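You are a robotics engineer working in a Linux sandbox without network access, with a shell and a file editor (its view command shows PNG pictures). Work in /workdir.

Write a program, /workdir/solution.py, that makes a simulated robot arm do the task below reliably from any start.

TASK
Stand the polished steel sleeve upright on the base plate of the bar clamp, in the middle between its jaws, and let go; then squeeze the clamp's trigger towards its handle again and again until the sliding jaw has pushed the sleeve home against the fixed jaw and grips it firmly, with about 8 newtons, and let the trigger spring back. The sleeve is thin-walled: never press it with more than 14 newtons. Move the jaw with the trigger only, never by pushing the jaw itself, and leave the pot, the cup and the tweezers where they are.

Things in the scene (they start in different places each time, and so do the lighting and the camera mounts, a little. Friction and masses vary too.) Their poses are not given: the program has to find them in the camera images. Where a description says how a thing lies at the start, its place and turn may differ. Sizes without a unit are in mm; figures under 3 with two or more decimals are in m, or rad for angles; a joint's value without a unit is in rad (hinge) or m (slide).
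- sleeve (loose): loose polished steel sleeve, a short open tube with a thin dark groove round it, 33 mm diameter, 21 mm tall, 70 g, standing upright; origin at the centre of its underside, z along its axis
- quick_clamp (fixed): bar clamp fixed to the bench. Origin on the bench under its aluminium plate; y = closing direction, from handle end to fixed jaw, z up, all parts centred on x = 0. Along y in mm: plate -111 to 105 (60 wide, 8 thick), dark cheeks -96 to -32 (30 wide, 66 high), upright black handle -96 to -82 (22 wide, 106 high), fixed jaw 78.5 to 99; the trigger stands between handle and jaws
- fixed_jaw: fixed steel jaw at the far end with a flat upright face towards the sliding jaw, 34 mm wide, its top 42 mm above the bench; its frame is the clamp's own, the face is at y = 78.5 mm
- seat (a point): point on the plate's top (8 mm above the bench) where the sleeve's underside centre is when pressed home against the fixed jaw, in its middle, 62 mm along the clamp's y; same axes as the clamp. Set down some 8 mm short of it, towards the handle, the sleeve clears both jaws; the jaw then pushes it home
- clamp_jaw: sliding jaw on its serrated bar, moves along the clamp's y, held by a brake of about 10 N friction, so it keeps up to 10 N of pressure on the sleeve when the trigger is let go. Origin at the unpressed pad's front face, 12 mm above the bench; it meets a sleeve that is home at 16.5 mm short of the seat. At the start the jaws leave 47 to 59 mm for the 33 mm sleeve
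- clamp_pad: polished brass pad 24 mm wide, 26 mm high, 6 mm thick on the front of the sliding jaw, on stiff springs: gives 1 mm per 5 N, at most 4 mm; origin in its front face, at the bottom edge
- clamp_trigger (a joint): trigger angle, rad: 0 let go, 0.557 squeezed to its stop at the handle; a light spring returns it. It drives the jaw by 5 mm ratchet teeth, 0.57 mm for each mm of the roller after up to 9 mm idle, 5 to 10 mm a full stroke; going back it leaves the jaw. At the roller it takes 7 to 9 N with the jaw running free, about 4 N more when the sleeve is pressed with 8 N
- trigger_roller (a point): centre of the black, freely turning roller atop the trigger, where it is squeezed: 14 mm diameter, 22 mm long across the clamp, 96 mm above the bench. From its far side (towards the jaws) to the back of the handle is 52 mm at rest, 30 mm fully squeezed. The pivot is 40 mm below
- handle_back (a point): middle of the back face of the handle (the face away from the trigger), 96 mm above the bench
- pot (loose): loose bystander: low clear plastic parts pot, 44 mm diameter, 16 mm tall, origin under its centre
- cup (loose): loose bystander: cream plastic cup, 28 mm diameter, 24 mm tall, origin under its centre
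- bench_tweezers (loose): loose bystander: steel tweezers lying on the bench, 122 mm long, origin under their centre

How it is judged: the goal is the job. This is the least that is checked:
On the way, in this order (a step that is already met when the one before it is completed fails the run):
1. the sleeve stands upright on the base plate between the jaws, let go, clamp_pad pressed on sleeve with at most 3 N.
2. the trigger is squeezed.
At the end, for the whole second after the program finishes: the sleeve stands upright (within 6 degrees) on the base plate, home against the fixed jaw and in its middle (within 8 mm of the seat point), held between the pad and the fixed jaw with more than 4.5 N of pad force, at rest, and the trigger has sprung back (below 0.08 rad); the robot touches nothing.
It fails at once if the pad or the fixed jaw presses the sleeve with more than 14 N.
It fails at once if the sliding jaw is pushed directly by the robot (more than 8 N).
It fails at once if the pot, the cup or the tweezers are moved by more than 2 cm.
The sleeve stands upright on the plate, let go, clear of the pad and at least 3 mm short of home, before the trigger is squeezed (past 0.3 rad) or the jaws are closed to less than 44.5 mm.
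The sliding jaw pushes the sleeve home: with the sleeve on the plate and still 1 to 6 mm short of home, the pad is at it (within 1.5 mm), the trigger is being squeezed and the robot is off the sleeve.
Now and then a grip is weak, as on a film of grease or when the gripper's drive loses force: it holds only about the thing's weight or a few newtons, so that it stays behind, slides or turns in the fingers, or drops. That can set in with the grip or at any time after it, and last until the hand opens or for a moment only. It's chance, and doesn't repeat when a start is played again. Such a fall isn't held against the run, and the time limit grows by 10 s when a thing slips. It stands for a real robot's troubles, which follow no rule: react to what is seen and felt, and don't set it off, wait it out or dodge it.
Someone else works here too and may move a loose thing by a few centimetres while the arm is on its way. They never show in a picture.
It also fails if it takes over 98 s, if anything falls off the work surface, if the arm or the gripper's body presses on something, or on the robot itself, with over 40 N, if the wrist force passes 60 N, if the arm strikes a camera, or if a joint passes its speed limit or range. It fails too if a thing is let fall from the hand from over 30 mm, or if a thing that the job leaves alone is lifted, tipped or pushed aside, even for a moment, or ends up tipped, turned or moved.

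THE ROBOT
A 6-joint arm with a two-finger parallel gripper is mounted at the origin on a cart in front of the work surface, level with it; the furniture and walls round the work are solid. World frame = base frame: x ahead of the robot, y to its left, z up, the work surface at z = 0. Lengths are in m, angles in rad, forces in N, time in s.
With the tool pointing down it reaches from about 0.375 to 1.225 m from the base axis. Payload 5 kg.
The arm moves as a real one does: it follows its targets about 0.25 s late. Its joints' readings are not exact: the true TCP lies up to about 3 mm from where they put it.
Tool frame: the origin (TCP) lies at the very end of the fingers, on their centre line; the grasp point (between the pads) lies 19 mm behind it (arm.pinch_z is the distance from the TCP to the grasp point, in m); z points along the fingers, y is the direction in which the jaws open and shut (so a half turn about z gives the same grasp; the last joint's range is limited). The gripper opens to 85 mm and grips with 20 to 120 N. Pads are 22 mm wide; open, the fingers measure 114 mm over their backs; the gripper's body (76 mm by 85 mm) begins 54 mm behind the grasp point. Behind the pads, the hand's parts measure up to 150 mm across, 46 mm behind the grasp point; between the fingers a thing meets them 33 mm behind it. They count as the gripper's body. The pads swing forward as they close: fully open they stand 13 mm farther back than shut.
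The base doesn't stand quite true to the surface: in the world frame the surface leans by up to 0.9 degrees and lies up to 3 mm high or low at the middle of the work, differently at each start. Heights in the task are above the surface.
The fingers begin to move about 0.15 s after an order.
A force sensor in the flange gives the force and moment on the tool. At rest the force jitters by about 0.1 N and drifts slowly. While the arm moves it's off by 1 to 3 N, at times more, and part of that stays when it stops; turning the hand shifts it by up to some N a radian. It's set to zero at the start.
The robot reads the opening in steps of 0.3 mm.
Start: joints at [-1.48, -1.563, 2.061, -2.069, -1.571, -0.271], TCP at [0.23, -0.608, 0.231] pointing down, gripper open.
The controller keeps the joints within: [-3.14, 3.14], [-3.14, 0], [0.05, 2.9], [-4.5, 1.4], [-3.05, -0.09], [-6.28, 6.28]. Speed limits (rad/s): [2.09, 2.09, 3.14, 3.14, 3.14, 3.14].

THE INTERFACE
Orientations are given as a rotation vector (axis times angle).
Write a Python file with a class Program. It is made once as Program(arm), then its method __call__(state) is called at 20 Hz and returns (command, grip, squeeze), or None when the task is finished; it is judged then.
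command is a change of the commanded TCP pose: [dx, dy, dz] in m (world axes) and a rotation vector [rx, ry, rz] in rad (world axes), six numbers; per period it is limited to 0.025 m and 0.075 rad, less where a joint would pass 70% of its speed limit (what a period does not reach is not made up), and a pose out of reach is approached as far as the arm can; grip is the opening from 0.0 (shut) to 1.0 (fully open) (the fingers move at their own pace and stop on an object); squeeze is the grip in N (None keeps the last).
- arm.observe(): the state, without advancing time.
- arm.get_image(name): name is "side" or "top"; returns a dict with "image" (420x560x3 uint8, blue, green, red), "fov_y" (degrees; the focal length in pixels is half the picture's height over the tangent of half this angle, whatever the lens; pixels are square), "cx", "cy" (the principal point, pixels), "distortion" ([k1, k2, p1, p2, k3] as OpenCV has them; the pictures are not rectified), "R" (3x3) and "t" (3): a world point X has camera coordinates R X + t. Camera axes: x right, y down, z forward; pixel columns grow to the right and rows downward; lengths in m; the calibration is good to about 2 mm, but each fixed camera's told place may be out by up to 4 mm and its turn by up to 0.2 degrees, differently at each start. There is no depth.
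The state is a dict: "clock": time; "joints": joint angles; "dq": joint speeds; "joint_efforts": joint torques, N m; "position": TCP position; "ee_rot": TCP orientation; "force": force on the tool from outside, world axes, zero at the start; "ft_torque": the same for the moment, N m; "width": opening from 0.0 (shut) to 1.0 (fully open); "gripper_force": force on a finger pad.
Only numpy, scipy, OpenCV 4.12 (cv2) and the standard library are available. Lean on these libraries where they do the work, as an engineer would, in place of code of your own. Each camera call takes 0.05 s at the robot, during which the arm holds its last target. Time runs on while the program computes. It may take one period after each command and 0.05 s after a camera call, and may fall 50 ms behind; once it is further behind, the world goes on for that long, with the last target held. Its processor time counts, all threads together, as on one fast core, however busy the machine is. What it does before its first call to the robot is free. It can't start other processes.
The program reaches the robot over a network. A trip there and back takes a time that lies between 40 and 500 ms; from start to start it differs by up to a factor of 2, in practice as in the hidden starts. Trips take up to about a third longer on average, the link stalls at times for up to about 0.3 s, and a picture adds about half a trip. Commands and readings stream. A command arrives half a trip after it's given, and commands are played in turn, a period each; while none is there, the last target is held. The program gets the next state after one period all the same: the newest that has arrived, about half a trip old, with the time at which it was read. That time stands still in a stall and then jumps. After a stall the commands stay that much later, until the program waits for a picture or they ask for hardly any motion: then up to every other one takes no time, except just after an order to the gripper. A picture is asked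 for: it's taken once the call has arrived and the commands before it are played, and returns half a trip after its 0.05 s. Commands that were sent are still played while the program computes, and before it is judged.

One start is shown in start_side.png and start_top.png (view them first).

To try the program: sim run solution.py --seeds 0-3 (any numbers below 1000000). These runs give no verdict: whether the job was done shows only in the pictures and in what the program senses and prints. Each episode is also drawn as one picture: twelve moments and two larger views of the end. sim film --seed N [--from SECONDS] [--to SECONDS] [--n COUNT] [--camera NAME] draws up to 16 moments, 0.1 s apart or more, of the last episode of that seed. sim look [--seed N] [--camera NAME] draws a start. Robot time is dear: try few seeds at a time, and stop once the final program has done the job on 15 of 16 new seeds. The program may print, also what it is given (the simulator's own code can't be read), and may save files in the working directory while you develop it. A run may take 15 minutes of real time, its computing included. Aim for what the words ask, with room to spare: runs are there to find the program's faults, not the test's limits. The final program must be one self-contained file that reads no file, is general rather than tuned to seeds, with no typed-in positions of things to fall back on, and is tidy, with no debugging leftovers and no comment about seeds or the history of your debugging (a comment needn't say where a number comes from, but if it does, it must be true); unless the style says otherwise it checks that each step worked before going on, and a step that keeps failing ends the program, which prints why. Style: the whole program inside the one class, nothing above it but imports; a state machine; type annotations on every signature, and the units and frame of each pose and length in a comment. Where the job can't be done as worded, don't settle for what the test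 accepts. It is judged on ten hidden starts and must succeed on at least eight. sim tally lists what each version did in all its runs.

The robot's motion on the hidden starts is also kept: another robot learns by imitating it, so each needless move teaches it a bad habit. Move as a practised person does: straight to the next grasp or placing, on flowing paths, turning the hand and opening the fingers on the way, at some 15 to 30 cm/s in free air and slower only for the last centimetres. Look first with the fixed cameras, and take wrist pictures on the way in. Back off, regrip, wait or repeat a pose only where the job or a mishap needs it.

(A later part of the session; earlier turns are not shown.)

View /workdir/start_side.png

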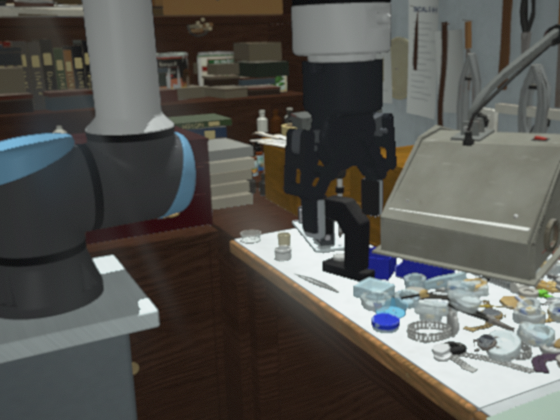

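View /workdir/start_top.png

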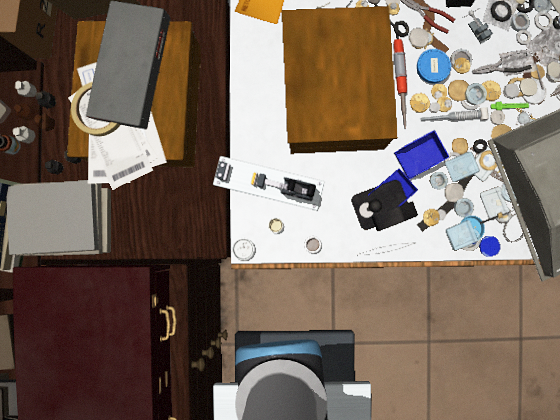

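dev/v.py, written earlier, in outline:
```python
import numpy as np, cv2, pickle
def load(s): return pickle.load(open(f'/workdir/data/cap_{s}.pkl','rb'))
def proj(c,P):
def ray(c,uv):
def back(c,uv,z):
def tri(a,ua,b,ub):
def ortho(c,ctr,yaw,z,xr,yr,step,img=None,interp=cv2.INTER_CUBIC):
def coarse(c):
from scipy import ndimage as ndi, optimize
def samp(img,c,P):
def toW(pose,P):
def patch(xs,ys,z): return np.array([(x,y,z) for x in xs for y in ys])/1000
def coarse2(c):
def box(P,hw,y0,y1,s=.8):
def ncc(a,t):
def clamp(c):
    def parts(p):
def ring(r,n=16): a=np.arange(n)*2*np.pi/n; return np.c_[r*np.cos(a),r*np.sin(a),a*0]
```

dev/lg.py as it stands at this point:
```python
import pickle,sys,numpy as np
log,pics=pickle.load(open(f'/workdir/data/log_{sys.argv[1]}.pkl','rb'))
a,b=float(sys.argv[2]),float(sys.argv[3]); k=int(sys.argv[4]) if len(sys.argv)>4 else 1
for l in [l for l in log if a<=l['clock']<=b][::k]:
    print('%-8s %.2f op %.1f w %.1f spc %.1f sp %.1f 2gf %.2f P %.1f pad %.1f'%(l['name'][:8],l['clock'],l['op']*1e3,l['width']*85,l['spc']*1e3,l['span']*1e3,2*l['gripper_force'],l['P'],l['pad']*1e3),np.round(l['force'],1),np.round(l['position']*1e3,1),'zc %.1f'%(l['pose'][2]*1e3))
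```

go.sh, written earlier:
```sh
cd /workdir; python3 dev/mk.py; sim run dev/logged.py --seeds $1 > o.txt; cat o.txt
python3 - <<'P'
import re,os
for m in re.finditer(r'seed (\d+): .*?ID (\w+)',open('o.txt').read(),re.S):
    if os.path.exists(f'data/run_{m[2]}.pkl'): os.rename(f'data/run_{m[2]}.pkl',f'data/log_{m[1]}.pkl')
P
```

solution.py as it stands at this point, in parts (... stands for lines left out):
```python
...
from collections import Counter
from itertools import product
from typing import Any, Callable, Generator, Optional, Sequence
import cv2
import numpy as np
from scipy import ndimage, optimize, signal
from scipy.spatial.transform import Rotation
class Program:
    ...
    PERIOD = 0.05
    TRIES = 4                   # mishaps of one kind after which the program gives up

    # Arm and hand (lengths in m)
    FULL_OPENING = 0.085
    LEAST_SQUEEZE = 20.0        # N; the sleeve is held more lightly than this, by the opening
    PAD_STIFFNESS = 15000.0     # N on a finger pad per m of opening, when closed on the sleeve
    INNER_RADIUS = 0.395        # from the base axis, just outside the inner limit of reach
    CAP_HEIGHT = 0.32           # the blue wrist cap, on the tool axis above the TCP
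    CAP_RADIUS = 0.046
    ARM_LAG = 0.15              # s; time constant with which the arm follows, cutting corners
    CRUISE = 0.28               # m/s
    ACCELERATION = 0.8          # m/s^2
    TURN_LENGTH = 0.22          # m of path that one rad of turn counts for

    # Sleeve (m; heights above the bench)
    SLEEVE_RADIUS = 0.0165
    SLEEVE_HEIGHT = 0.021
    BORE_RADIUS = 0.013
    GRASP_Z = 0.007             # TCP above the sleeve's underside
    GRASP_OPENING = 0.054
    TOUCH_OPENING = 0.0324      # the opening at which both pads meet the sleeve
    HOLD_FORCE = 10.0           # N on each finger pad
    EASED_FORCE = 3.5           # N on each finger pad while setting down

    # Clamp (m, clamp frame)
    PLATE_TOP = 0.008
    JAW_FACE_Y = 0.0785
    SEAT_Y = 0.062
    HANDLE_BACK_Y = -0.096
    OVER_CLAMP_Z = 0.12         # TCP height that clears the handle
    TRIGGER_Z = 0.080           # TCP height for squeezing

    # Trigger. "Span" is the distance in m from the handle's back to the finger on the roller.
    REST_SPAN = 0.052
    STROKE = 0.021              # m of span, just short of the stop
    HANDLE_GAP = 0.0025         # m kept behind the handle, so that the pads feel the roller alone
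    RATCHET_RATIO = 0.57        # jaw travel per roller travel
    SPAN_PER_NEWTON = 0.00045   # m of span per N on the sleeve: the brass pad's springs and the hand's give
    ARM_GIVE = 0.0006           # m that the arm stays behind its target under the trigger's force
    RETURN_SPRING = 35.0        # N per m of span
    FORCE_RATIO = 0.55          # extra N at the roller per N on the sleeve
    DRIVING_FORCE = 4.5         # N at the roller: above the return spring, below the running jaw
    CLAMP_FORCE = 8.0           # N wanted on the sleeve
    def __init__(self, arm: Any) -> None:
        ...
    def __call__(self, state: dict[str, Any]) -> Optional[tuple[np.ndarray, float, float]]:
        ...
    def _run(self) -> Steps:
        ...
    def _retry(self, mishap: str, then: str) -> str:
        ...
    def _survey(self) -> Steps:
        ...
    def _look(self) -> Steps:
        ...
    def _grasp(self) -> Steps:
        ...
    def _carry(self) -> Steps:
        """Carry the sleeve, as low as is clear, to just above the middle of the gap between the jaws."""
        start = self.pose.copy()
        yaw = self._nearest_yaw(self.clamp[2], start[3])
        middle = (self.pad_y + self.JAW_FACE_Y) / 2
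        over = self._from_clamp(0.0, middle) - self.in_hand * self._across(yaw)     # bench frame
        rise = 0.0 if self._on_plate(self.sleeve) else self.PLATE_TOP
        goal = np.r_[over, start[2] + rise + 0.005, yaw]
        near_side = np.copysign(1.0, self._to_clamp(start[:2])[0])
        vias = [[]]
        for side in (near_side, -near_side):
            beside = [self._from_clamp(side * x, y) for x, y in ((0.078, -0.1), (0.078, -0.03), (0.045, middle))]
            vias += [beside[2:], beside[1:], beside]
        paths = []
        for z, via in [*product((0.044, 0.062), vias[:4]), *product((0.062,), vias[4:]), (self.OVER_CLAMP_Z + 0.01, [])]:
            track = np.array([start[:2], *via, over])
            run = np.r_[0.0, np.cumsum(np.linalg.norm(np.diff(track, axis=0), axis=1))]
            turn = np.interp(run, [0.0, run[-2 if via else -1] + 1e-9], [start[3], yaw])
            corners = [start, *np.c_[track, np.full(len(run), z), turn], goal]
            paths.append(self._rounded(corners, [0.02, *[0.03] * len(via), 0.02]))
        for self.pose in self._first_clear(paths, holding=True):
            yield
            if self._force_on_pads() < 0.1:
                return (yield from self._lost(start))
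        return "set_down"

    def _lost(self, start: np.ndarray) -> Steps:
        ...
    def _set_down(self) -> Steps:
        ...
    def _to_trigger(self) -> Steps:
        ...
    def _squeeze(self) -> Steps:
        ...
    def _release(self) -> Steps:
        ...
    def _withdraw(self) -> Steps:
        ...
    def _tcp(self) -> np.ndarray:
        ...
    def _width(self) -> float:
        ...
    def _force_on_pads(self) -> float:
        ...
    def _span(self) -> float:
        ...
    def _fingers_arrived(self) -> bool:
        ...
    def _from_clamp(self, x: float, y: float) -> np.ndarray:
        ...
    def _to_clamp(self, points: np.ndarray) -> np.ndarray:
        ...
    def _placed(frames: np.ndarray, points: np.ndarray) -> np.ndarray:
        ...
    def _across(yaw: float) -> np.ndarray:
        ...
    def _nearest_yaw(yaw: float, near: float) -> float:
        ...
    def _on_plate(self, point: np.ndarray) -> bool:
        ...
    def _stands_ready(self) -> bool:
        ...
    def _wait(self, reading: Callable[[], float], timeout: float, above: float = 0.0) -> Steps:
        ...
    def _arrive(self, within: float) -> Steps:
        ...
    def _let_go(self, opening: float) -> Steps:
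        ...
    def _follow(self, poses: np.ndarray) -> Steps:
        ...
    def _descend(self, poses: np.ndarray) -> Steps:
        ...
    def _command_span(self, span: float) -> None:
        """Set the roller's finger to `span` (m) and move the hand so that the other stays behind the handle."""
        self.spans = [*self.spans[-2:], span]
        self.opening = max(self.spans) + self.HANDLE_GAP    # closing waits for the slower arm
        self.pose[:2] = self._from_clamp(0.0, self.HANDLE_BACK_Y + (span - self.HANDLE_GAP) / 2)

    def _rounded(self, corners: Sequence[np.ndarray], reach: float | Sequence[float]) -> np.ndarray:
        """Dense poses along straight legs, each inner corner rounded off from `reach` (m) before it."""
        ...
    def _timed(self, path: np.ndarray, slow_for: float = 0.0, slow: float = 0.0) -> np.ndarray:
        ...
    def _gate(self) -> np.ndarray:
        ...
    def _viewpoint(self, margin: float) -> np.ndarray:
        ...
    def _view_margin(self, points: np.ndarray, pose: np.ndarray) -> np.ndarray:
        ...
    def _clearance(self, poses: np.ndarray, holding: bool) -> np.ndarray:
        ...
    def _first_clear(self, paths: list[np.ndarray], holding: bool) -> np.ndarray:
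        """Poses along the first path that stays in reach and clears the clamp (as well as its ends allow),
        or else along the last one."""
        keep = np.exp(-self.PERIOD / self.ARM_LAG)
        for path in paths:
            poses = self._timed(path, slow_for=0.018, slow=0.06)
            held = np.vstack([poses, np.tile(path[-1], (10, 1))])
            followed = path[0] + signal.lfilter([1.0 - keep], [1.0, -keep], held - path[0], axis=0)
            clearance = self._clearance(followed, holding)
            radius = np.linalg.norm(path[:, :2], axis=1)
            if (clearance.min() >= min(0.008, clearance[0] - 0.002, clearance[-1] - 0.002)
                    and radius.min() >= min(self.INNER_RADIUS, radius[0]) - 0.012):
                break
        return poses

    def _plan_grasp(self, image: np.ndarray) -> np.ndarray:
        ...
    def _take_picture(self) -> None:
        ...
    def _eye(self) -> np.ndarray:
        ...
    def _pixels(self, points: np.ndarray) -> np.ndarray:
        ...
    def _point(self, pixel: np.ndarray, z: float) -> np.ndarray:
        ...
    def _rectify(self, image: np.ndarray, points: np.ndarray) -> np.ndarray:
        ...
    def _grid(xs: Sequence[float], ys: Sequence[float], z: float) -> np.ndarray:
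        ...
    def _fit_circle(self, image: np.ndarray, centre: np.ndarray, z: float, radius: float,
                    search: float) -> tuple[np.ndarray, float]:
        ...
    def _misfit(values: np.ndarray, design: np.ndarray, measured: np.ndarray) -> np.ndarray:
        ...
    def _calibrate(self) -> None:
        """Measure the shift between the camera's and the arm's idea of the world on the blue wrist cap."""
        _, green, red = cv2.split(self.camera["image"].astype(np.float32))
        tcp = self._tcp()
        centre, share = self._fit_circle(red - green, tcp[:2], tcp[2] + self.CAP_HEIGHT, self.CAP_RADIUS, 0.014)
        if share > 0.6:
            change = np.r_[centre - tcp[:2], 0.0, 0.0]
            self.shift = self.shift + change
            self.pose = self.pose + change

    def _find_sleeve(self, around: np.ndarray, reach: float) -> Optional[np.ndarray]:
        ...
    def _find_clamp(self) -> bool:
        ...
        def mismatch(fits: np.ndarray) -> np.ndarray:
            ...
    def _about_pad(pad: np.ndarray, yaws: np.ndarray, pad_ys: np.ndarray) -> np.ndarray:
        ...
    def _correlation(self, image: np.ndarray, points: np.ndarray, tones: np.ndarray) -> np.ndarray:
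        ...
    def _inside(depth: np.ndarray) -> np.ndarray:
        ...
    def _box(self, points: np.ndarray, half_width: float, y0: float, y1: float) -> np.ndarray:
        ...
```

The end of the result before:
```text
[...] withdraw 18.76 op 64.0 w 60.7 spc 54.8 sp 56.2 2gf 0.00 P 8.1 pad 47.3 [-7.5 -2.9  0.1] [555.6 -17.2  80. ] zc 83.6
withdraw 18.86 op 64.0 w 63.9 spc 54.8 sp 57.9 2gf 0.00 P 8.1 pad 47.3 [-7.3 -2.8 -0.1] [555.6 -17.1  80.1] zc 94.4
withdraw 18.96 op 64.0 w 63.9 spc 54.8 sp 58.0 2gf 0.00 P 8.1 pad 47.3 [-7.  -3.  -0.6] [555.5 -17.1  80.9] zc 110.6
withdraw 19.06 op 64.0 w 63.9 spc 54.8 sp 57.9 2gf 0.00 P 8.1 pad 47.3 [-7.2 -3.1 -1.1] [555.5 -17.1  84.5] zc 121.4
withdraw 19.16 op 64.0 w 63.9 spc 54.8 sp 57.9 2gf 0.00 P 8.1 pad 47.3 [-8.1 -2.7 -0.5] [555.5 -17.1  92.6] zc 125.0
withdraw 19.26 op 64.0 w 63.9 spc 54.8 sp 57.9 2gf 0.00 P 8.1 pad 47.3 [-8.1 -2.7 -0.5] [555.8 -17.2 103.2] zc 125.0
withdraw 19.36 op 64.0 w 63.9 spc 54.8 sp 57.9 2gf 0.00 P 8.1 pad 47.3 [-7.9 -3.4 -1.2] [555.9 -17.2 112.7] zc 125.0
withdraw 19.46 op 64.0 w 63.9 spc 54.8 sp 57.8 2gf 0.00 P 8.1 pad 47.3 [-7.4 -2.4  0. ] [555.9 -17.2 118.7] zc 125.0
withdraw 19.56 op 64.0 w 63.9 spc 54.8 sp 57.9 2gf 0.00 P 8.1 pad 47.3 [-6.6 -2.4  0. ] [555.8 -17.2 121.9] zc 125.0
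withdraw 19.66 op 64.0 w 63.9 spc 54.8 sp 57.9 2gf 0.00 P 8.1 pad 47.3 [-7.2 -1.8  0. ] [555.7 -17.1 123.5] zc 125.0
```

```bash
cd /workdir/dev; cat > a7.py <<'E'
import sys; sys.path.insert(0,'/workdir')
from v import *
import solution
np.set_printoptions(suppress=True,linewidth=200,precision=1)
class Arm:
    def get_image(s,n): return dict(s.c)
    def observe(s): return s.st
a=Arm(); P=solution.Program(a)
log,pics=pickle.load(open('../data/log_0.pkl','rb')); P.clamp=pics[-1][5]
l=[l for l in log if l['name']=='set_down'][-1]; print('tcp at release',P._to_clamp(l['position'][:2]+pics[2][3][:2])*1e3)
ims=[]
def show(c): 
    o=ortho(c,P.clamp[:2],P.clamp[2],.029,(-.04,.04),(.0,.11),.0002); cv2.line(o,(0,200),(550,200),(0,200,0)); ims.append(o)
for p in pics[3:]: show(p[1])
_,pics=pickle.load(open('../data/ex1.pkl','rb'))
for p in pics[5:7]+pics[-1:]:
    a.c=p['top']; a.st=p['st']; P._take_picture(); print(p['tag'],P._to_clamp(P._find_sleeve(P._from_clamp(0,.055),.03))*1e3)
show(pics[5]['top'])
cv2.imwrite('../z.png',np.hstack(ims))
E
python3 a7.py; python3 lg.py 0 4.6 5.8 ; python3 lg.py 0 7.7 9.5 2
```

View /workdir/z.png

```text
tcp at release [-0.1 52. ]
trig [ 2.9 56.4]
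trig2 [ 2.9 56.4]
end [ 2.9 58.1]
grasp    4.61 op 54.0 w 53.9 spc 0.0 sp 81.7 2gf 0.00 P 0.0 pad 26.0 [-3.9  0.4 -0.1] [483.9  18.   30.2] zc 7.0
grasp    4.66 op 54.0 w 53.9 spc 0.0 sp 82.3 2gf 0.00 P 0.0 pad 26.0 [-3.6 -0.5 -0.3] [484.2  18.6  25.9] zc 7.0
grasp    4.71 op 54.0 w 53.9 spc 0.0 sp 82.8 2gf 0.00 P 0.0 pad 26.0 [-3.8 -0.4  0.5] [484.6  19.   22.2] zc 7.0
grasp    4.76 op 32.4 w 53.9 spc 0.0 sp 83.1 2gf 0.00 P 0.0 pad 26.0 [-3.8 -0.6 -0.4] [484.7  19.4  18.6] zc 7.0
grasp    4.81 op 32.4 w 53.9 spc 0.0 sp 83.4 2gf 0.00 P 0.0 pad 26.0 [-4.  -0.5 -0.4] [484.8  19.6  15.7] zc 7.0
grasp    4.86 op 32.4 w 53.9 spc 0.0 sp 83.5 2gf 0.00 P 0.0 pad 26.0 [-3.6 -0.6 -0.5] [484.8  19.7  13.3] zc 7.0
grasp    4.91 op 32.4 w 53.9 spc 0.0 sp 83.6 2gf 0.00 P 0.0 pad 26.0 [-3.4 -0.2 -0.3] [484.9  19.8  11.5] zc 7.0
grasp    4.96 op 32.4 w 53.9 spc 0.0 sp 83.7 2gf 0.00 P 0.0 pad 26.0 [-3.9  0.  -0.3] [484.8  20.   10.2] zc 7.0
grasp    5.01 op 32.4 w 51.6 spc 0.0 sp 82.6 2gf 0.00 P 0.0 pad 26.0 [-3.7 -0.3 -0.4] [484.9  20.    9.2] zc 7.0
grasp    5.06 op 32.4 w 44.5 spc 0.0 sp 79.1 2gf 0.00 P 0.0 pad 26.0 [-3.8 -0.3 -0.4] [484.9  20.    8.5] zc 7.0
grasp    5.11 op 32.4 w 37.1 spc 0.0 sp 75.4 2gf 0.00 P 0.0 pad 26.0 [-4.1 -0.3 -0.1] [484.9  20.    8.1] zc 7.0
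grasp    5.16 op 31.9 w 32.7 spc 0.0 sp 72.7 2gf 1.20 P 0.0 pad 26.0 [-5.4 -2.1  0.5] [484.9  20.1   7.7] zc 7.0
grasp    5.37 op 31.9 w 32.4 spc 0.0 sp 72.7 2gf 5.52 P 0.0 pad 26.0 [-5.5 -0.5  6.3] [485.1  20.    7.3] zc 7.0
grasp    5.42 op 31.9 w 32.4 spc 0.0 sp 72.7 2gf 5.52 P 0.0 pad 26.0 [-5.6 -0.4  6.1] [485.1  20.    7.3] zc 7.0
grasp    5.47 op 31.9 w 32.4 spc 0.0 sp 72.7 2gf 5.52 P 0.0 pad 26.0 [-5.5 -0.3  6.3] [485.2  20.    7.3] zc 7.0
grasp    5.52 op 31.9 w 32.4 spc 0.0 sp 72.7 2gf 5.56 P 0.0 pad 26.0 [-5.8 -0.7  6.6] [485.2  20.    7.2] zc 7.0
grasp    5.57 op 31.9 w 32.1 spc 0.0 sp 72.5 2gf 18.72 P 0.0 pad 26.0 [-6.2 -0.3  9.2] [485.2  20.    7.3] zc 7.0
carry    5.62 op 31.9 w 32.1 spc 0.0 sp 72.5 2gf 19.38 P 0.0 pad 26.0 [-6.3 -0.1  8.7] [485.3  20.    7.3] zc 8.0
carry    5.67 op 31.9 w 32.1 spc 0.0 sp 72.5 2gf 19.39 P 0.0 pad 26.0 [-6.2 -0.2  8.9] [485.3  20.    7.3] zc 11.0
carry    5.72 op 31.9 w 32.1 spc 0.0 sp 72.5 2gf 19.40 P 0.0 pad 26.0 [-6.3 -0.   8.6] [485.3  19.9   7.3] zc 16.0
carry    5.77 op 31.9 w 32.1 spc 0.0 sp 72.5 2gf 19.27 P 0.0 pad 26.0 [-5.7 -0.3  7.1] [485.2  20.    7.3] zc 23.0
set_down 7.72 op 31.9 w 32.1 spc 0.0 sp 163.4 2gf 18.94 P 0.0 pad 26.0 [ 3.1 -0.7 -1.2] [565.3 103.8  37.6] zc 20.0
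set_down 7.82 op 31.9 w 32.1 spc 0.0 sp 163.5 2gf 18.94 P 0.0 pad 26.0 [ 3.1 -0.9 -1.1] [566.4 103.9  31.2] zc 20.0
set_down 7.92 op 31.9 w 32.1 spc 0.0 sp 163.6 2gf 18.94 P 0.0 pad 26.0 [ 2.9 -0.1 -0.8] [566.9 103.9  26. ] zc 20.0
set_down 8.02 op 32.3 w 32.1 spc 0.0 sp 163.7 2gf 18.94 P 0.0 pad 26.0 [ 2.7 -1.4 -0.8] [567.1 103.9  23. ] zc 19.5
set_down 8.12 op 32.3 w 32.1 spc 0.0 sp 163.6 2gf 18.94 P 0.0 pad 26.0 [ 2.9 -0.8 -0.7] [567.2 103.9  21.4] zc 18.5
set_down 8.22 op 32.3 w 32.4 spc 0.0 sp 163.8 2gf 10.95 P 0.0 pad 26.0 [ 2.7 -1.  -0.5] [567.3 103.9  20.6] zc 17.5
set_down 8.32 op 32.3 w 32.4 spc 0.0 sp 163.8 2gf 9.38 P 0.0 pad 26.0 [ 2.7 -1.1 -0.4] [567.4 103.9  19.8] zc 16.5
set_down 8.42 op 32.3 w 32.4 spc 0.0 sp 163.8 2gf 9.38 P 0.0 pad 26.0 [ 2.5 -1.2 -0.4] [567.4 103.9  19. ] zc 15.5
set_down 8.52 op 32.3 w 32.4 spc 0.0 sp 163.8 2gf 9.38 P 0.0 pad 26.0 [ 2.7 -1.1 -0.6] [567.4 103.9  18. ] zc 14.5
set_down 8.62 op 32.3 w 32.4 spc 0.0 sp 163.8 2gf 9.38 P 0.0 pad 26.0 [ 2.7 -1.7 -0.8] [567.3 103.9  17.1] zc 13.5
set_down 8.72 op 32.3 w 32.4 spc 0.0 sp 163.8 2gf 9.38 P 0.0 pad 26.0 [ 2.8 -1.3 -0.4] [567.4 103.9  16.1] zc 12.5
set_down 8.82 op 48.0 w 32.4 spc 0.0 sp 163.8 2gf 11.50 P 0.0 pad 26.0 [-0.4 -0.8 12.6] [567.7 103.9  15.4] zc 15.7
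set_down 8.92 op 48.0 w 32.4 spc 0.0 sp 163.8 2gf 11.85 P 0.0 pad 26.0 [-0.3 -1.  12.9] [567.9 103.8  14.7] zc 15.7
set_down 9.02 op 48.0 w 34.8 spc 0.0 sp 165.0 2gf 0.00 P 0.0 pad 26.0 [ 2.5 -1.3  0.2] [567.9 103.8  14.8] zc 15.7
to_trigg 9.12 op 48.0 w 47.4 spc 0.0 sp 171.3 2gf 0.00 P 0.0 pad 26.0 [ 2.5 -1.5  0. ] [567.5 103.9  15. ] zc 19.6
to_trigg 9.22 op 48.0 w 48.0 spc 0.0 sp 171.6 2gf 0.00 P 0.0 pad 26.0 [ 2.5 -1.5  0. ] [567.4 103.9  15.3] zc 31.3
to_trigg 9.32 op 48.0 w 48.0 spc 0.0 sp 171.6 2gf 0.00 P 0.0 pad 26.0 [ 2.8 -1.2 -0.5] [567.4 103.9  16.3] zc 49.3
to_trigg 9.42 op 48.0 w 48.0 spc 0.0 sp 171.6 2gf 0.00 P 0.0 pad 26.0 [ 2.7 -1.5 -1. ] [567.3 103.9  20.4] zc 63.2
to_trigg 9.45 op 64.0 w 48.0 spc 0.0 sp 171.6 2gf 0.00 P 0.0 pad 26.0 [ 2.7 -1.1 -0.8] [567.3 103.9  22.8] zc 74.3
```

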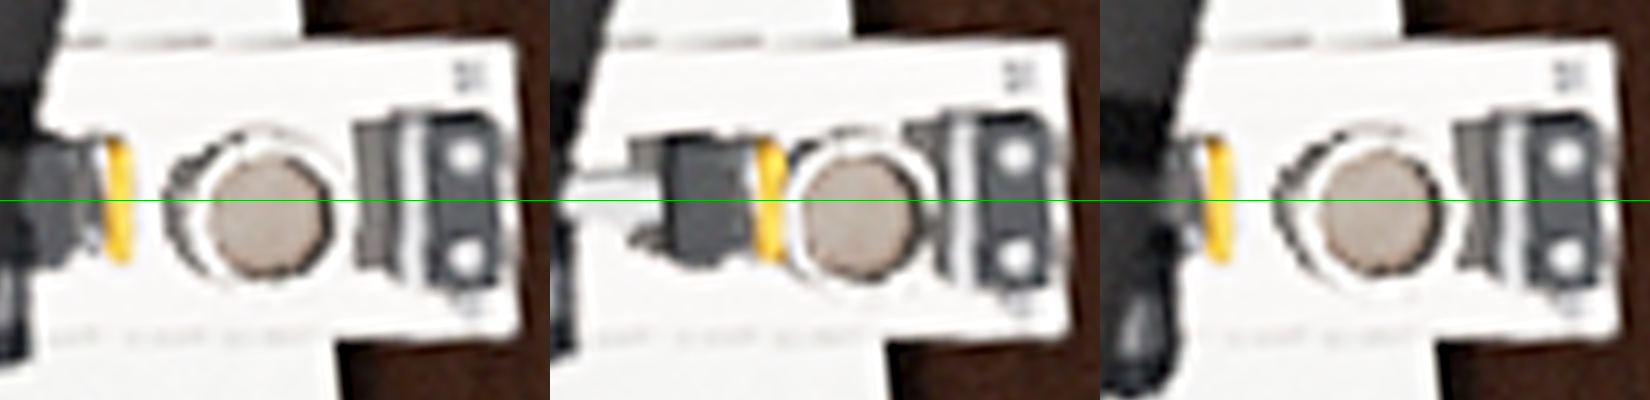

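```bash
cd /workdir; cat > dev/ed.py <<'E'
s=open('/workdir/solution.py').read()
def rep(a,b):
    global s
    assert s.count(a)==1,(s.count(a),a)
    s=s.replace(a,b)
def between(a,b,new):
    global s
    i=s.index(a); j=s.index(b,i); s=s[:i]+new+s[j:]
def save(): open('/workdir/solution.py','w').write(s)
E
cd dev; python3 - <<'E'
from ed import *
rep("""    CAP_HEIGHT = 0.32           # the blue wrist cap, on the tool axis above the TCP
""","""    CAP_HEIGHT = 0.32           # the blue wrist cap above the TCP
    CAP_SETBACK = 0.003         # its outline's centre from the tool axis, towards the forearm
""")
rep("""        centre, share = self._fit_circle(red - green, tcp[:2], tcp[2] + self.CAP_HEIGHT, self.CAP_RADIUS, 0.014)
""","""        base = self.state["joints"][0]
        expected = tcp[:2] - self.CAP_SETBACK * np.array([np.cos(base), np.sin(base)])     # bench frame
        centre, share = self._fit_circle(red - green, expected, tcp[2] + self.CAP_HEIGHT, self.CAP_RADIUS, 0.014)
""")
rep("np.r_[centre - tcp[:2], 0.0, 0.0]","np.r_[centre - expected, 0.0, 0.0]")
rep("TOUCH_OPENING = 0.0324","TOUCH_OPENING = 0.0326")
rep("EASED_FORCE = 3.5","EASED_FORCE = 2.0")
rep("TRIGGER_Z = 0.080           # TCP height for squeezing","TRIGGER_Z = 0.082           # TCP height with the trigger at rest")
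rep("STROKE = 0.021 ","STROKE = 0.0205")
rep("""(span - self.HANDLE_GAP) / 2)
""","""(span - self.HANDLE_GAP) / 2)
        # The pads swing down as they close; rising keeps the fingertip off the lever under the roller.
        self.pose[2] = self.TRIGGER_Z + 0.18 * max(0.0, self.REST_SPAN - span)
""")
rep("(0.045, middle))]","(0.055, middle))]")
rep("[*product((0.044, 0.062), vias[:4]), *product((0.062,), vias[4:]), (self.OVER_CLAMP_Z + 0.01, [])]","[*product((0.044, 0.064), vias[:4]), *product((0.08,), vias), (self.OVER_CLAMP_Z + 0.01, [])]")
rep("clearance[0] - 0.002, clearance[-1] - 0.002","clearance[0] - 0.002, clearance[-1] - 0.0025")
save()
E
python3 off.py | grep -o 'carry.*' | tr '\n' ';'
```

View /workdir/z.png

```text
carry z 0.064 t 2.1 clr 0.010 1.00;carry z 0.044 t 1.3 clr 0.009 0.66;carry z 0.064 t 2.3 clr 0.011 0.58;carry z 0.064 t 2.1 clr 0.009 0.60;carry z 0.064 t 2.1 clr 0.008 0.59;carry z 0.064 t 2.2 clr 0.012 0.57;carry z 0.064 t 1.7 clr 0.009 0.50;carry z 0.064 t 2.1 clr 0.008 0.50;carry z 0.064 t 2.2 clr 0.012 0.66;carry z 0.044 t 1.2 clr 0.013 0.58;carry z 0.064 t 1.7 clr 0.010 0.64;carry z 0.064 t 2.0 clr 0.007 0.56;carry z 0.064 t 1.8 clr 0.007 0.58;carry z 0.064 t 1.7 clr 0.007 0.55;carry z 0.064 t 2.2 clr 0.010 0.66;carry z 0.044 t 1.7 clr 0.010 0.59;carry z 0.044 t 1.4 clr 0.013 0.68;carry z 0.080 t 2.1 clr 0.009 0.59;carry z 0.044 t 1.7 clr 0.010 0.68;carry z 0.064 t 2.5 clr 0.011 0.52;carry z 0.064 t 1.7 clr 0.009 0.58;carry z 0.064 t 2.2 clr 0.007 0.54;carry z 0.044 t 1.2 clr 0.013 0.58;carry z 0.064 t 2.2 clr 0.008 0.66;
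```

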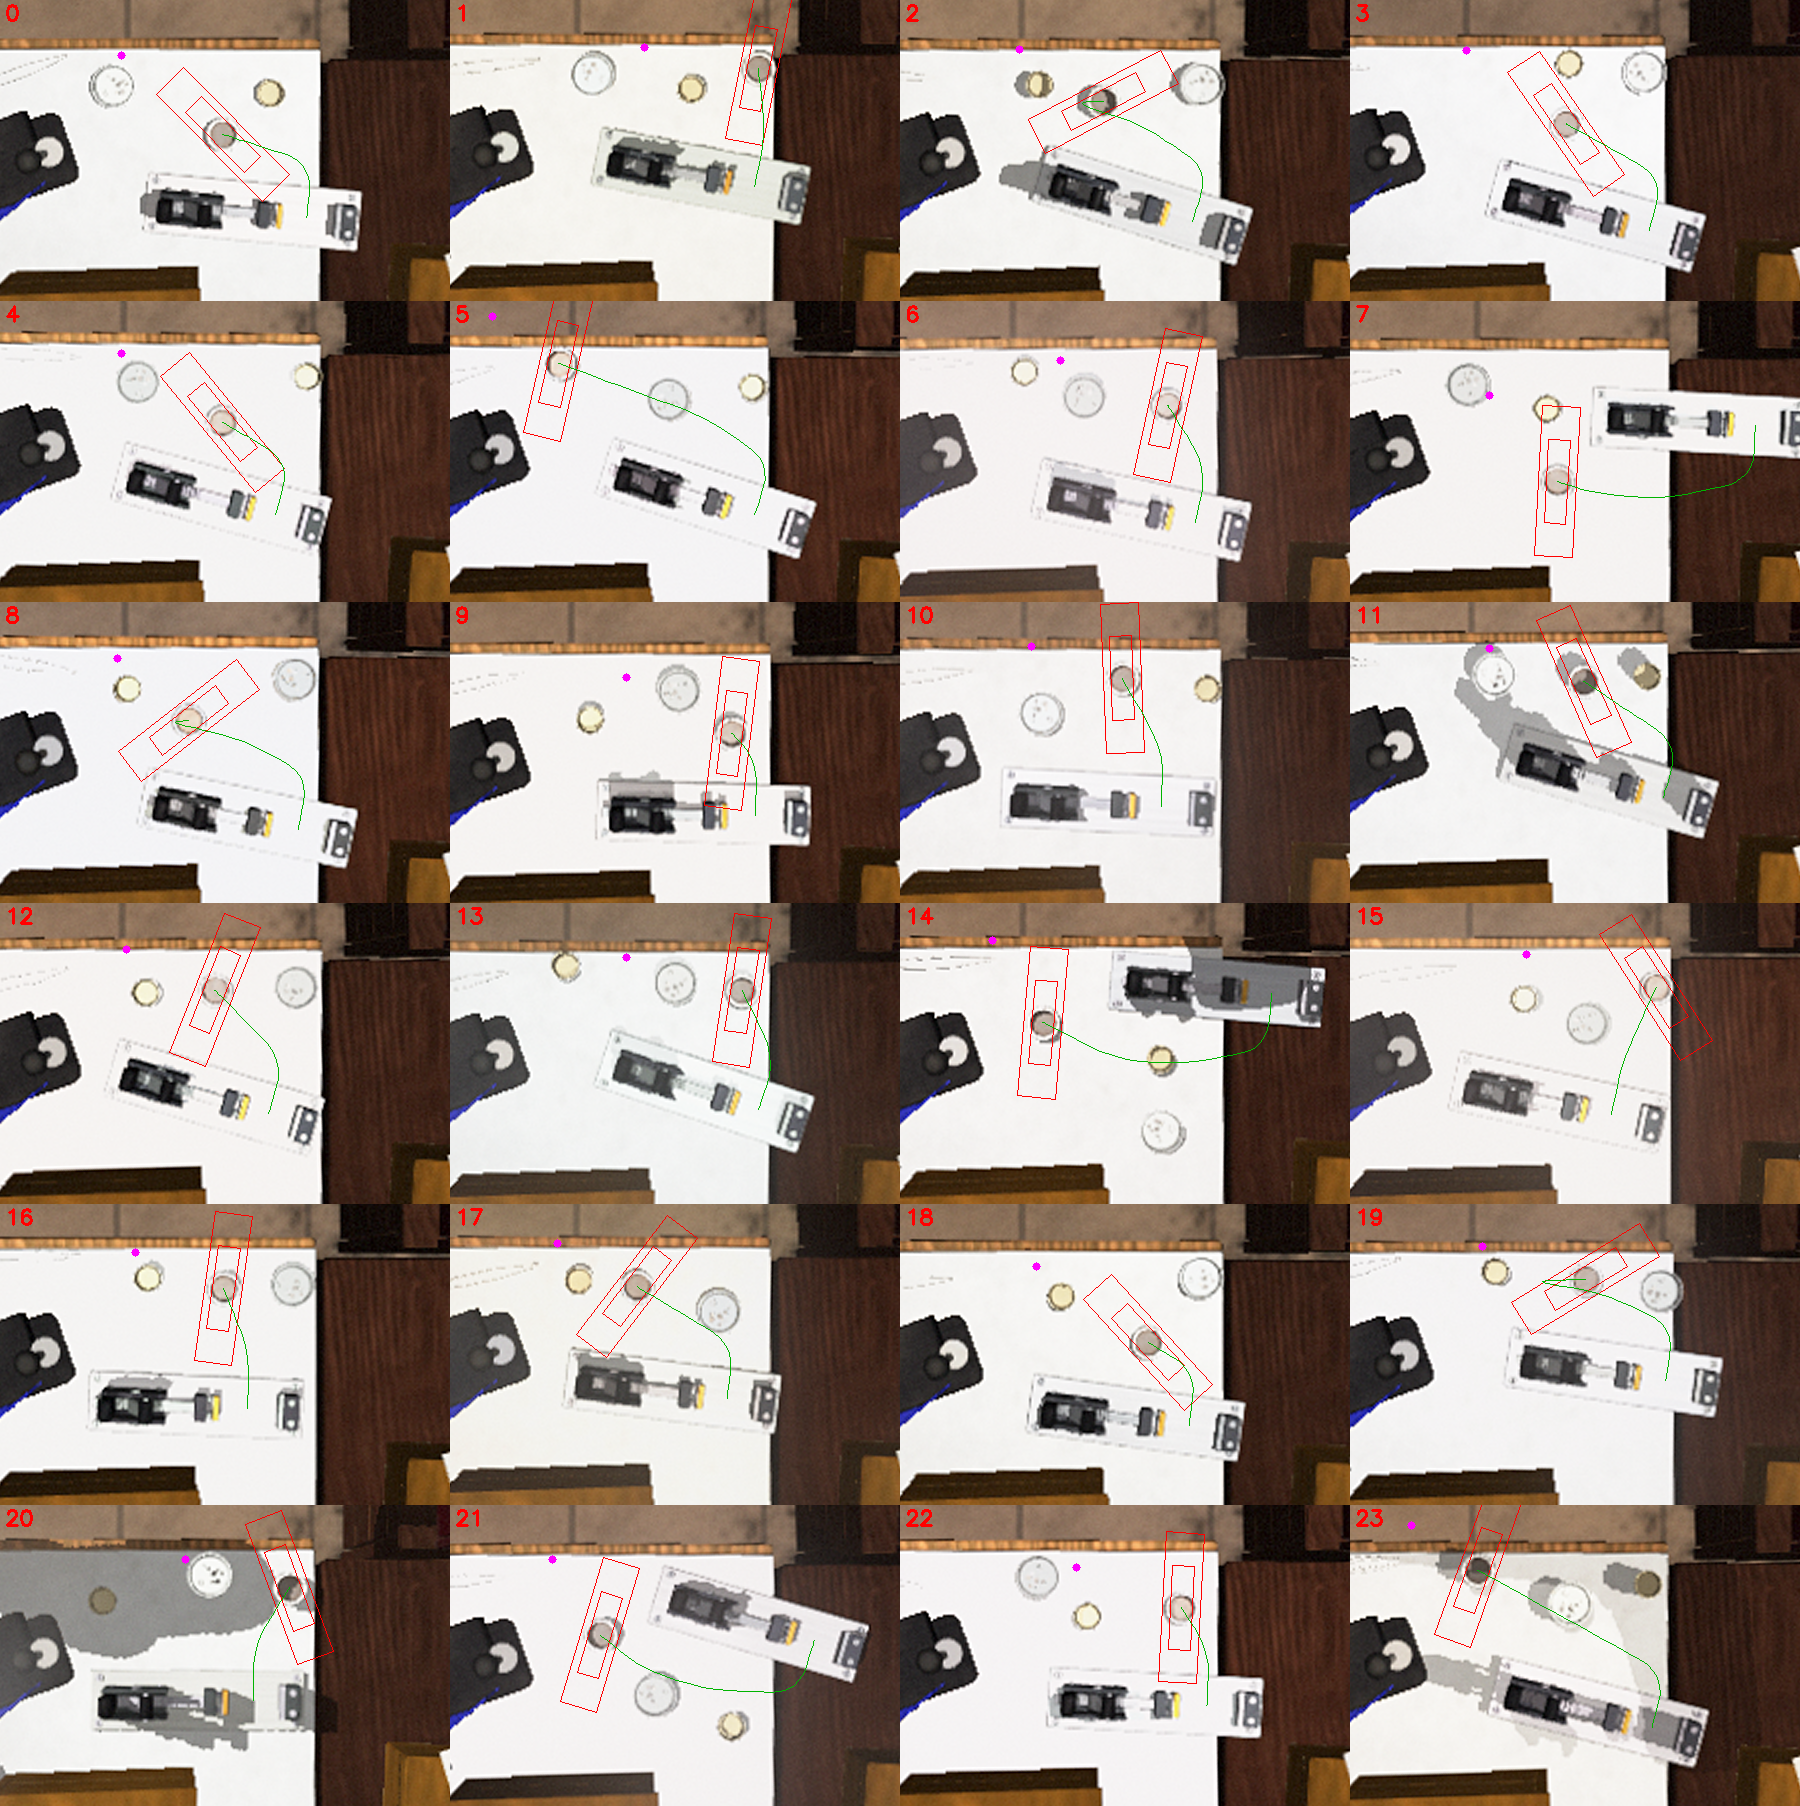

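```bash
cd /workdir/dev; python3 - <<'E'
from ed import *
between("        near_side = np.copysign","        paths = []",'''        start_x, start_y = self._to_clamp(start[:2])
        vias = [[]]
        for side in np.copysign(1.0, [start_x, -start_x]):
            beside = [self._from_clamp(side * 0.08, y) for y in (-0.1, -0.03) if y > start_y + 0.015]
            beside.append(self._from_clamp(side * 0.055, middle))
            vias += [beside[-1:], beside[-2:], beside]
''')
save()
E
python3 off.py | grep -o 'carry.*' | tr '\n' ';'; echo; bash go.sh 11-14
```

```text
carry z 0.064 t 2.1 clr 0.010 1.04;carry z 0.044 t 1.3 clr 0.009 0.71;carry z 0.080 t 2.2 clr 0.011 0.64;carry z 0.064 t 2.1 clr 0.009 0.60;carry z 0.064 t 2.1 clr 0.008 0.50;carry z 0.064 t 2.2 clr 0.012 0.54;carry z 0.064 t 1.7 clr 0.009 0.60;carry z 0.064 t 2.1 clr 0.008 0.57;carry z 0.080 t 2.2 clr 0.012 0.54;carry z 0.044 t 1.2 clr 0.013 0.65;carry z 0.064 t 1.7 clr 0.010 0.68;carry z 0.064 t 2.0 clr 0.007 0.50;carry z 0.064 t 1.8 clr 0.007 0.51;carry z 0.064 t 1.7 clr 0.007 0.53;carry z 0.064 t 2.2 clr 0.010 0.51;carry z 0.044 t 1.7 clr 0.010 0.45;carry z 0.044 t 1.4 clr 0.013 0.49;carry z 0.080 t 2.1 clr 0.009 0.48;carry z 0.044 t 1.7 clr 0.010 0.63;carry z 0.080 t 2.2 clr 0.011 0.60;carry z 0.064 t 1.7 clr 0.009 0.55;carry z 0.064 t 2.1 clr 0.005 0.56;carry z 0.044 t 1.2 clr 0.013 0.58;carry z 0.064 t 2.2 clr 0.008 0.57;
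seed 11: ran (20.92 s, 0.2 s of it while the program computed)
  peaks (forces smoothed over 0.04 s; joint_speed as a share of its limit): {'wrist_N': 13.43, 'joint_speed': 0.43}
  printed:
    ID 059d400c
      0.0 survey     sl(-89.2,-53.5) pad 31.6 w 85.1 gf 0.0 z 231.3 P 0.0  
            shift [-5.1 -0.7] lag 0.9
      0.1 look       sl(-89.2,-53.5) pad 31.6 w 53.9 gf 0.0 z 132.9 P 0.0  
            shift [-5. -0.] lag 0.1
      3.4 grasp      sl(-89.2,-53.5) pad 31.6 w 31.8 gf 9.2 z 7.0 P 0.0 inhand 0.5 
      6.0 carry      sl(-89.2,-53.5) pad 31.6 w 31.8 gf 9.2 z 38.4 P 0.0  
      8.0 set_down   sl(0.0,55.0) pad 31.6 w 39.2 gf 0.0 z 13.8 P 0.0  
            shift [-4.4  0.2] lag 0.5
      9.5 to_trigger sl(-0.9,53.9) pad 31.6 w 63.9 gf 0.0 z 82.5 P 0.0  
     12.3 squeeze    sl(-0.9,53.9) pad 38.7 w 36.8 gf 4.4 z 85.0 P 0.0  touch 54.3 run 8.81
     13.7 release    sl(-0.9,53.9) pad 38.7 w 59.8 gf 0.0 z 82.3 P 0.0  
     14.4 squeeze    sl(-0.9,53.9) pad 48.5 w 37.1 gf 6.2 z 85.1 P 5.6  touch 54.3 run 8.85
     16.3 release    sl(-0.9,53.9) pad 48.5 w 59.8 gf 0.0 z 82.3 P 5.6  
     17.0 squeeze    sl(-0.9,53.9) pad 49.1 w 53.3 gf 6.7 z 82.2 P 7.8  touch 54.3 run 8.85
     17.9 release    sl(-0.9,53.9) pad 49.1 w 59.8 gf 0.0 z 82.1 P 7.8  
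            seen [-1.1 63. ]
    The sleeve is at its seat, pressed with about 7.8 N.
     18.3 withdraw   sl(-0.9,53.9) pad 49.1 w 63.9 gf 0.0 z 125.3 P 7.8  
seed 12: ran (19.04 s, 0.33 s of it while the program computed)
  peaks (forces smoothed over 0.04 s; joint_speed as a share of its limit): {'wrist_N': 13.03, 'joint_speed': 0.43}
  printed:
    ID 0fa8ac8e
      0.0 survey     sl(-103.2,-32.0) pad 30.6 w 85.1 gf 0.0 z 231.3 P 0.0  
            shift [-1.5  2.4] lag 1.4
      0.1 look       sl(-103.2,-31.8) pad 30.6 w 53.9 gf 0.0 z 134.1 P 0.0  
            shift [-0.5  3.1] lag 0.2
      3.4 grasp      sl(-103.2,-31.8) pad 30.6 w 31.8 gf 9.9 z 7.1 P 0.0 inhand 1.3 
      6.0 carry      sl(-103.2,-31.8) pad 30.6 w 31.8 gf 9.8 z 34.4 P 0.0  
      7.6 set_down   sl(0.0,54.5) pad 30.6 w 36.8 gf 0.0 z 14.6 P 0.0  
            shift [0.1 2.8] lag 0.5
      8.9 to_trigger sl(0.9,54.2) pad 30.6 w 63.9 gf 0.0 z 82.5 P 0.0  
     11.7 squeeze    sl(0.9,54.2) pad 38.8 w 34.5 gf 4.2 z 85.5 P 0.0  touch 51.7 run 7.93
     13.2 release    sl(0.9,54.2) pad 38.8 w 57.2 gf 0.0 z 82.3 P 0.0  
     13.9 squeeze    sl(0.9,54.2) pad 48.7 w 34.5 gf 6.2 z 85.5 P 7.4  touch 51.7 run 7.70
     15.8 release    sl(0.9,54.2) pad 48.7 w 57.2 gf 0.0 z 82.5 P 7.4  
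            seen [ 0.5 63.1]
    The sleeve is at its seat, pressed with about 7.4 N.
     16.6 withdraw   sl(0.9,54.2) pad 48.7 w 63.9 gf 0.0 z 125.1 P 7.4  
seed 13: ran (21.94 s, 0.19 s of it while the program computed)
  peaks (forces smoothed over 0.04 s; joint_speed as a share of its limit): {'wrist_N': 13.08, 'joint_speed': 0.43}; upsets: ['sleeve was moved 32 mm at 2.7 s']
  printed:
    ID 0588ca6f
      0.0 survey     sl(-108.3,1.3) pad 30.6 w 85.1 gf 0.0 z 231.3 P 0.0  
            shift [0.7 1.2] lag 0.6
      0.1 look       sl(-115.8,-29.7) pad 30.6 w 53.9 gf 0.0 z 131.3 P 0.0  
            shift [1.2 1.4] lag 0.1
      3.6 grasp      sl(-115.8,-29.7) pad 30.6 w 31.8 gf 8.6 z 7.1 P 0.0 inhand 0.2 
      6.3 carry      sl(-115.8,-29.7) pad 30.6 w 31.8 gf 8.6 z 49.9 P 0.0  
      8.2 set_down   sl(0.0,54.6) pad 30.6 w 39.2 gf 0.0 z 13.0 P 0.0  
            shift [1.  1.5] lag 0.3
     10.1 to_trigger sl(1.2,55.0) pad 30.6 w 63.9 gf 0.0 z 82.3 P 0.0  
     13.0 squeeze    sl(1.2,55.0) pad 38.3 w 35.4 gf 4.2 z 85.4 P 0.0  touch 52.8 run 7.96
     14.5 release    sl(1.2,55.0) pad 38.3 w 58.3 gf 0.0 z 82.3 P 0.0  
     15.3 squeeze    sl(1.2,55.0) pad 48.3 w 35.6 gf 6.0 z 85.4 P 6.2  touch 52.8 run 7.96
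     17.1 release    sl(1.2,55.0) pad 48.3 w 58.3 gf 0.0 z 82.4 P 6.2  
     17.9 squeeze    sl(1.2,55.0) pad 48.8 w 52.1 gf 6.3 z 82.5 P 7.8  touch 52.8 run 7.96
     18.9 release    sl(1.2,55.0) pad 48.8 w 58.3 gf 0.0 z 82.2 P 7.8  
            seen [ 1.2 62.7]
    The sleeve is at its seat, pressed with about 7.8 N.
     19.3 withdraw   sl(1.2,55.0) pad 48.8 w 63.9 gf 0.0 z 125.2 P 7.8  
seed 14: ran (21.01 s, 0.17 s of it while the program computed)
  peaks (forces smoothed over 0.04 s; joint_speed as a share of its limit): {'wrist_N': 12.79, 'joint_speed': 0.45}
  printed:
    ID 0522ba55
      0.0 survey     sl(47.8,-173.5) pad 25.5 w 85.1 gf 0.0 z 231.4 P 0.0  
            shift [-2.3  4.1] lag 1.3
      0.1 look       sl(47.9,-173.4) pad 25.5 w 53.9 gf 0.0 z 138.2 P 0.0  
            shift [-1.5  5.2] lag 0.2
      3.1 grasp      sl(47.9,-173.4) pad 25.5 w 31.8 gf 9.9 z 7.0 P 0.0 inhand 0.9 
      5.6 carry      sl(47.9,-173.4) pad 25.5 w 31.8 gf 9.9 z 36.4 P 0.0  
      7.8 set_down   sl(-0.0,52.0) pad 25.5 w 37.1 gf 0.0 z 12.9 P 0.0  
            shift [-2.   5.2] lag 0.5
      9.3 to_trigger sl(-1.1,51.3) pad 25.5 w 63.9 gf 0.0 z 82.5 P 0.0  
     12.1 squeeze    sl(-1.1,51.3) pad 33.3 w 36.2 gf 4.2 z 84.9 P 0.0  touch 53.8 run 8.03
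     13.6 release    sl(-1.1,51.3) pad 33.3 w 59.2 gf 0.0 z 82.3 P 0.0  
     14.3 squeeze    sl(-1.1,51.3) pad 43.4 w 36.2 gf 4.2 z 85.0 P 0.0  touch 53.8 run 7.97
     15.7 release    sl(-1.1,51.3) pad 43.4 w 59.2 gf 0.0 z 82.3 P 0.0  
     16.4 squeeze    sl(-1.1,51.3) pad 49.2 w 43.9 gf 6.3 z 83.7 P 7.9  touch 53.8 run 7.97
     18.0 release    sl(-1.1,51.3) pad 49.2 w 59.2 gf 0.0 z 82.3 P 7.9  
            seen [-0.8 63. ]
    The sleeve is at its seat, pressed with about 7.9 N.
     18.6 withdraw   sl(-1.1,51.3) pad 49.2 w 63.9 gf 0.0 z 125.0 P 7.9  
seed 11 drawn, picture: /workdir/pics/film_36_11.png
seed 12 drawn, picture: /workdir/pics/film_36_12.png
seed 13 drawn, picture: /workdir/pics/film_36_13.png
seed 14 drawn, picture: /workdir/pics/film_36_14.png
4 run
```

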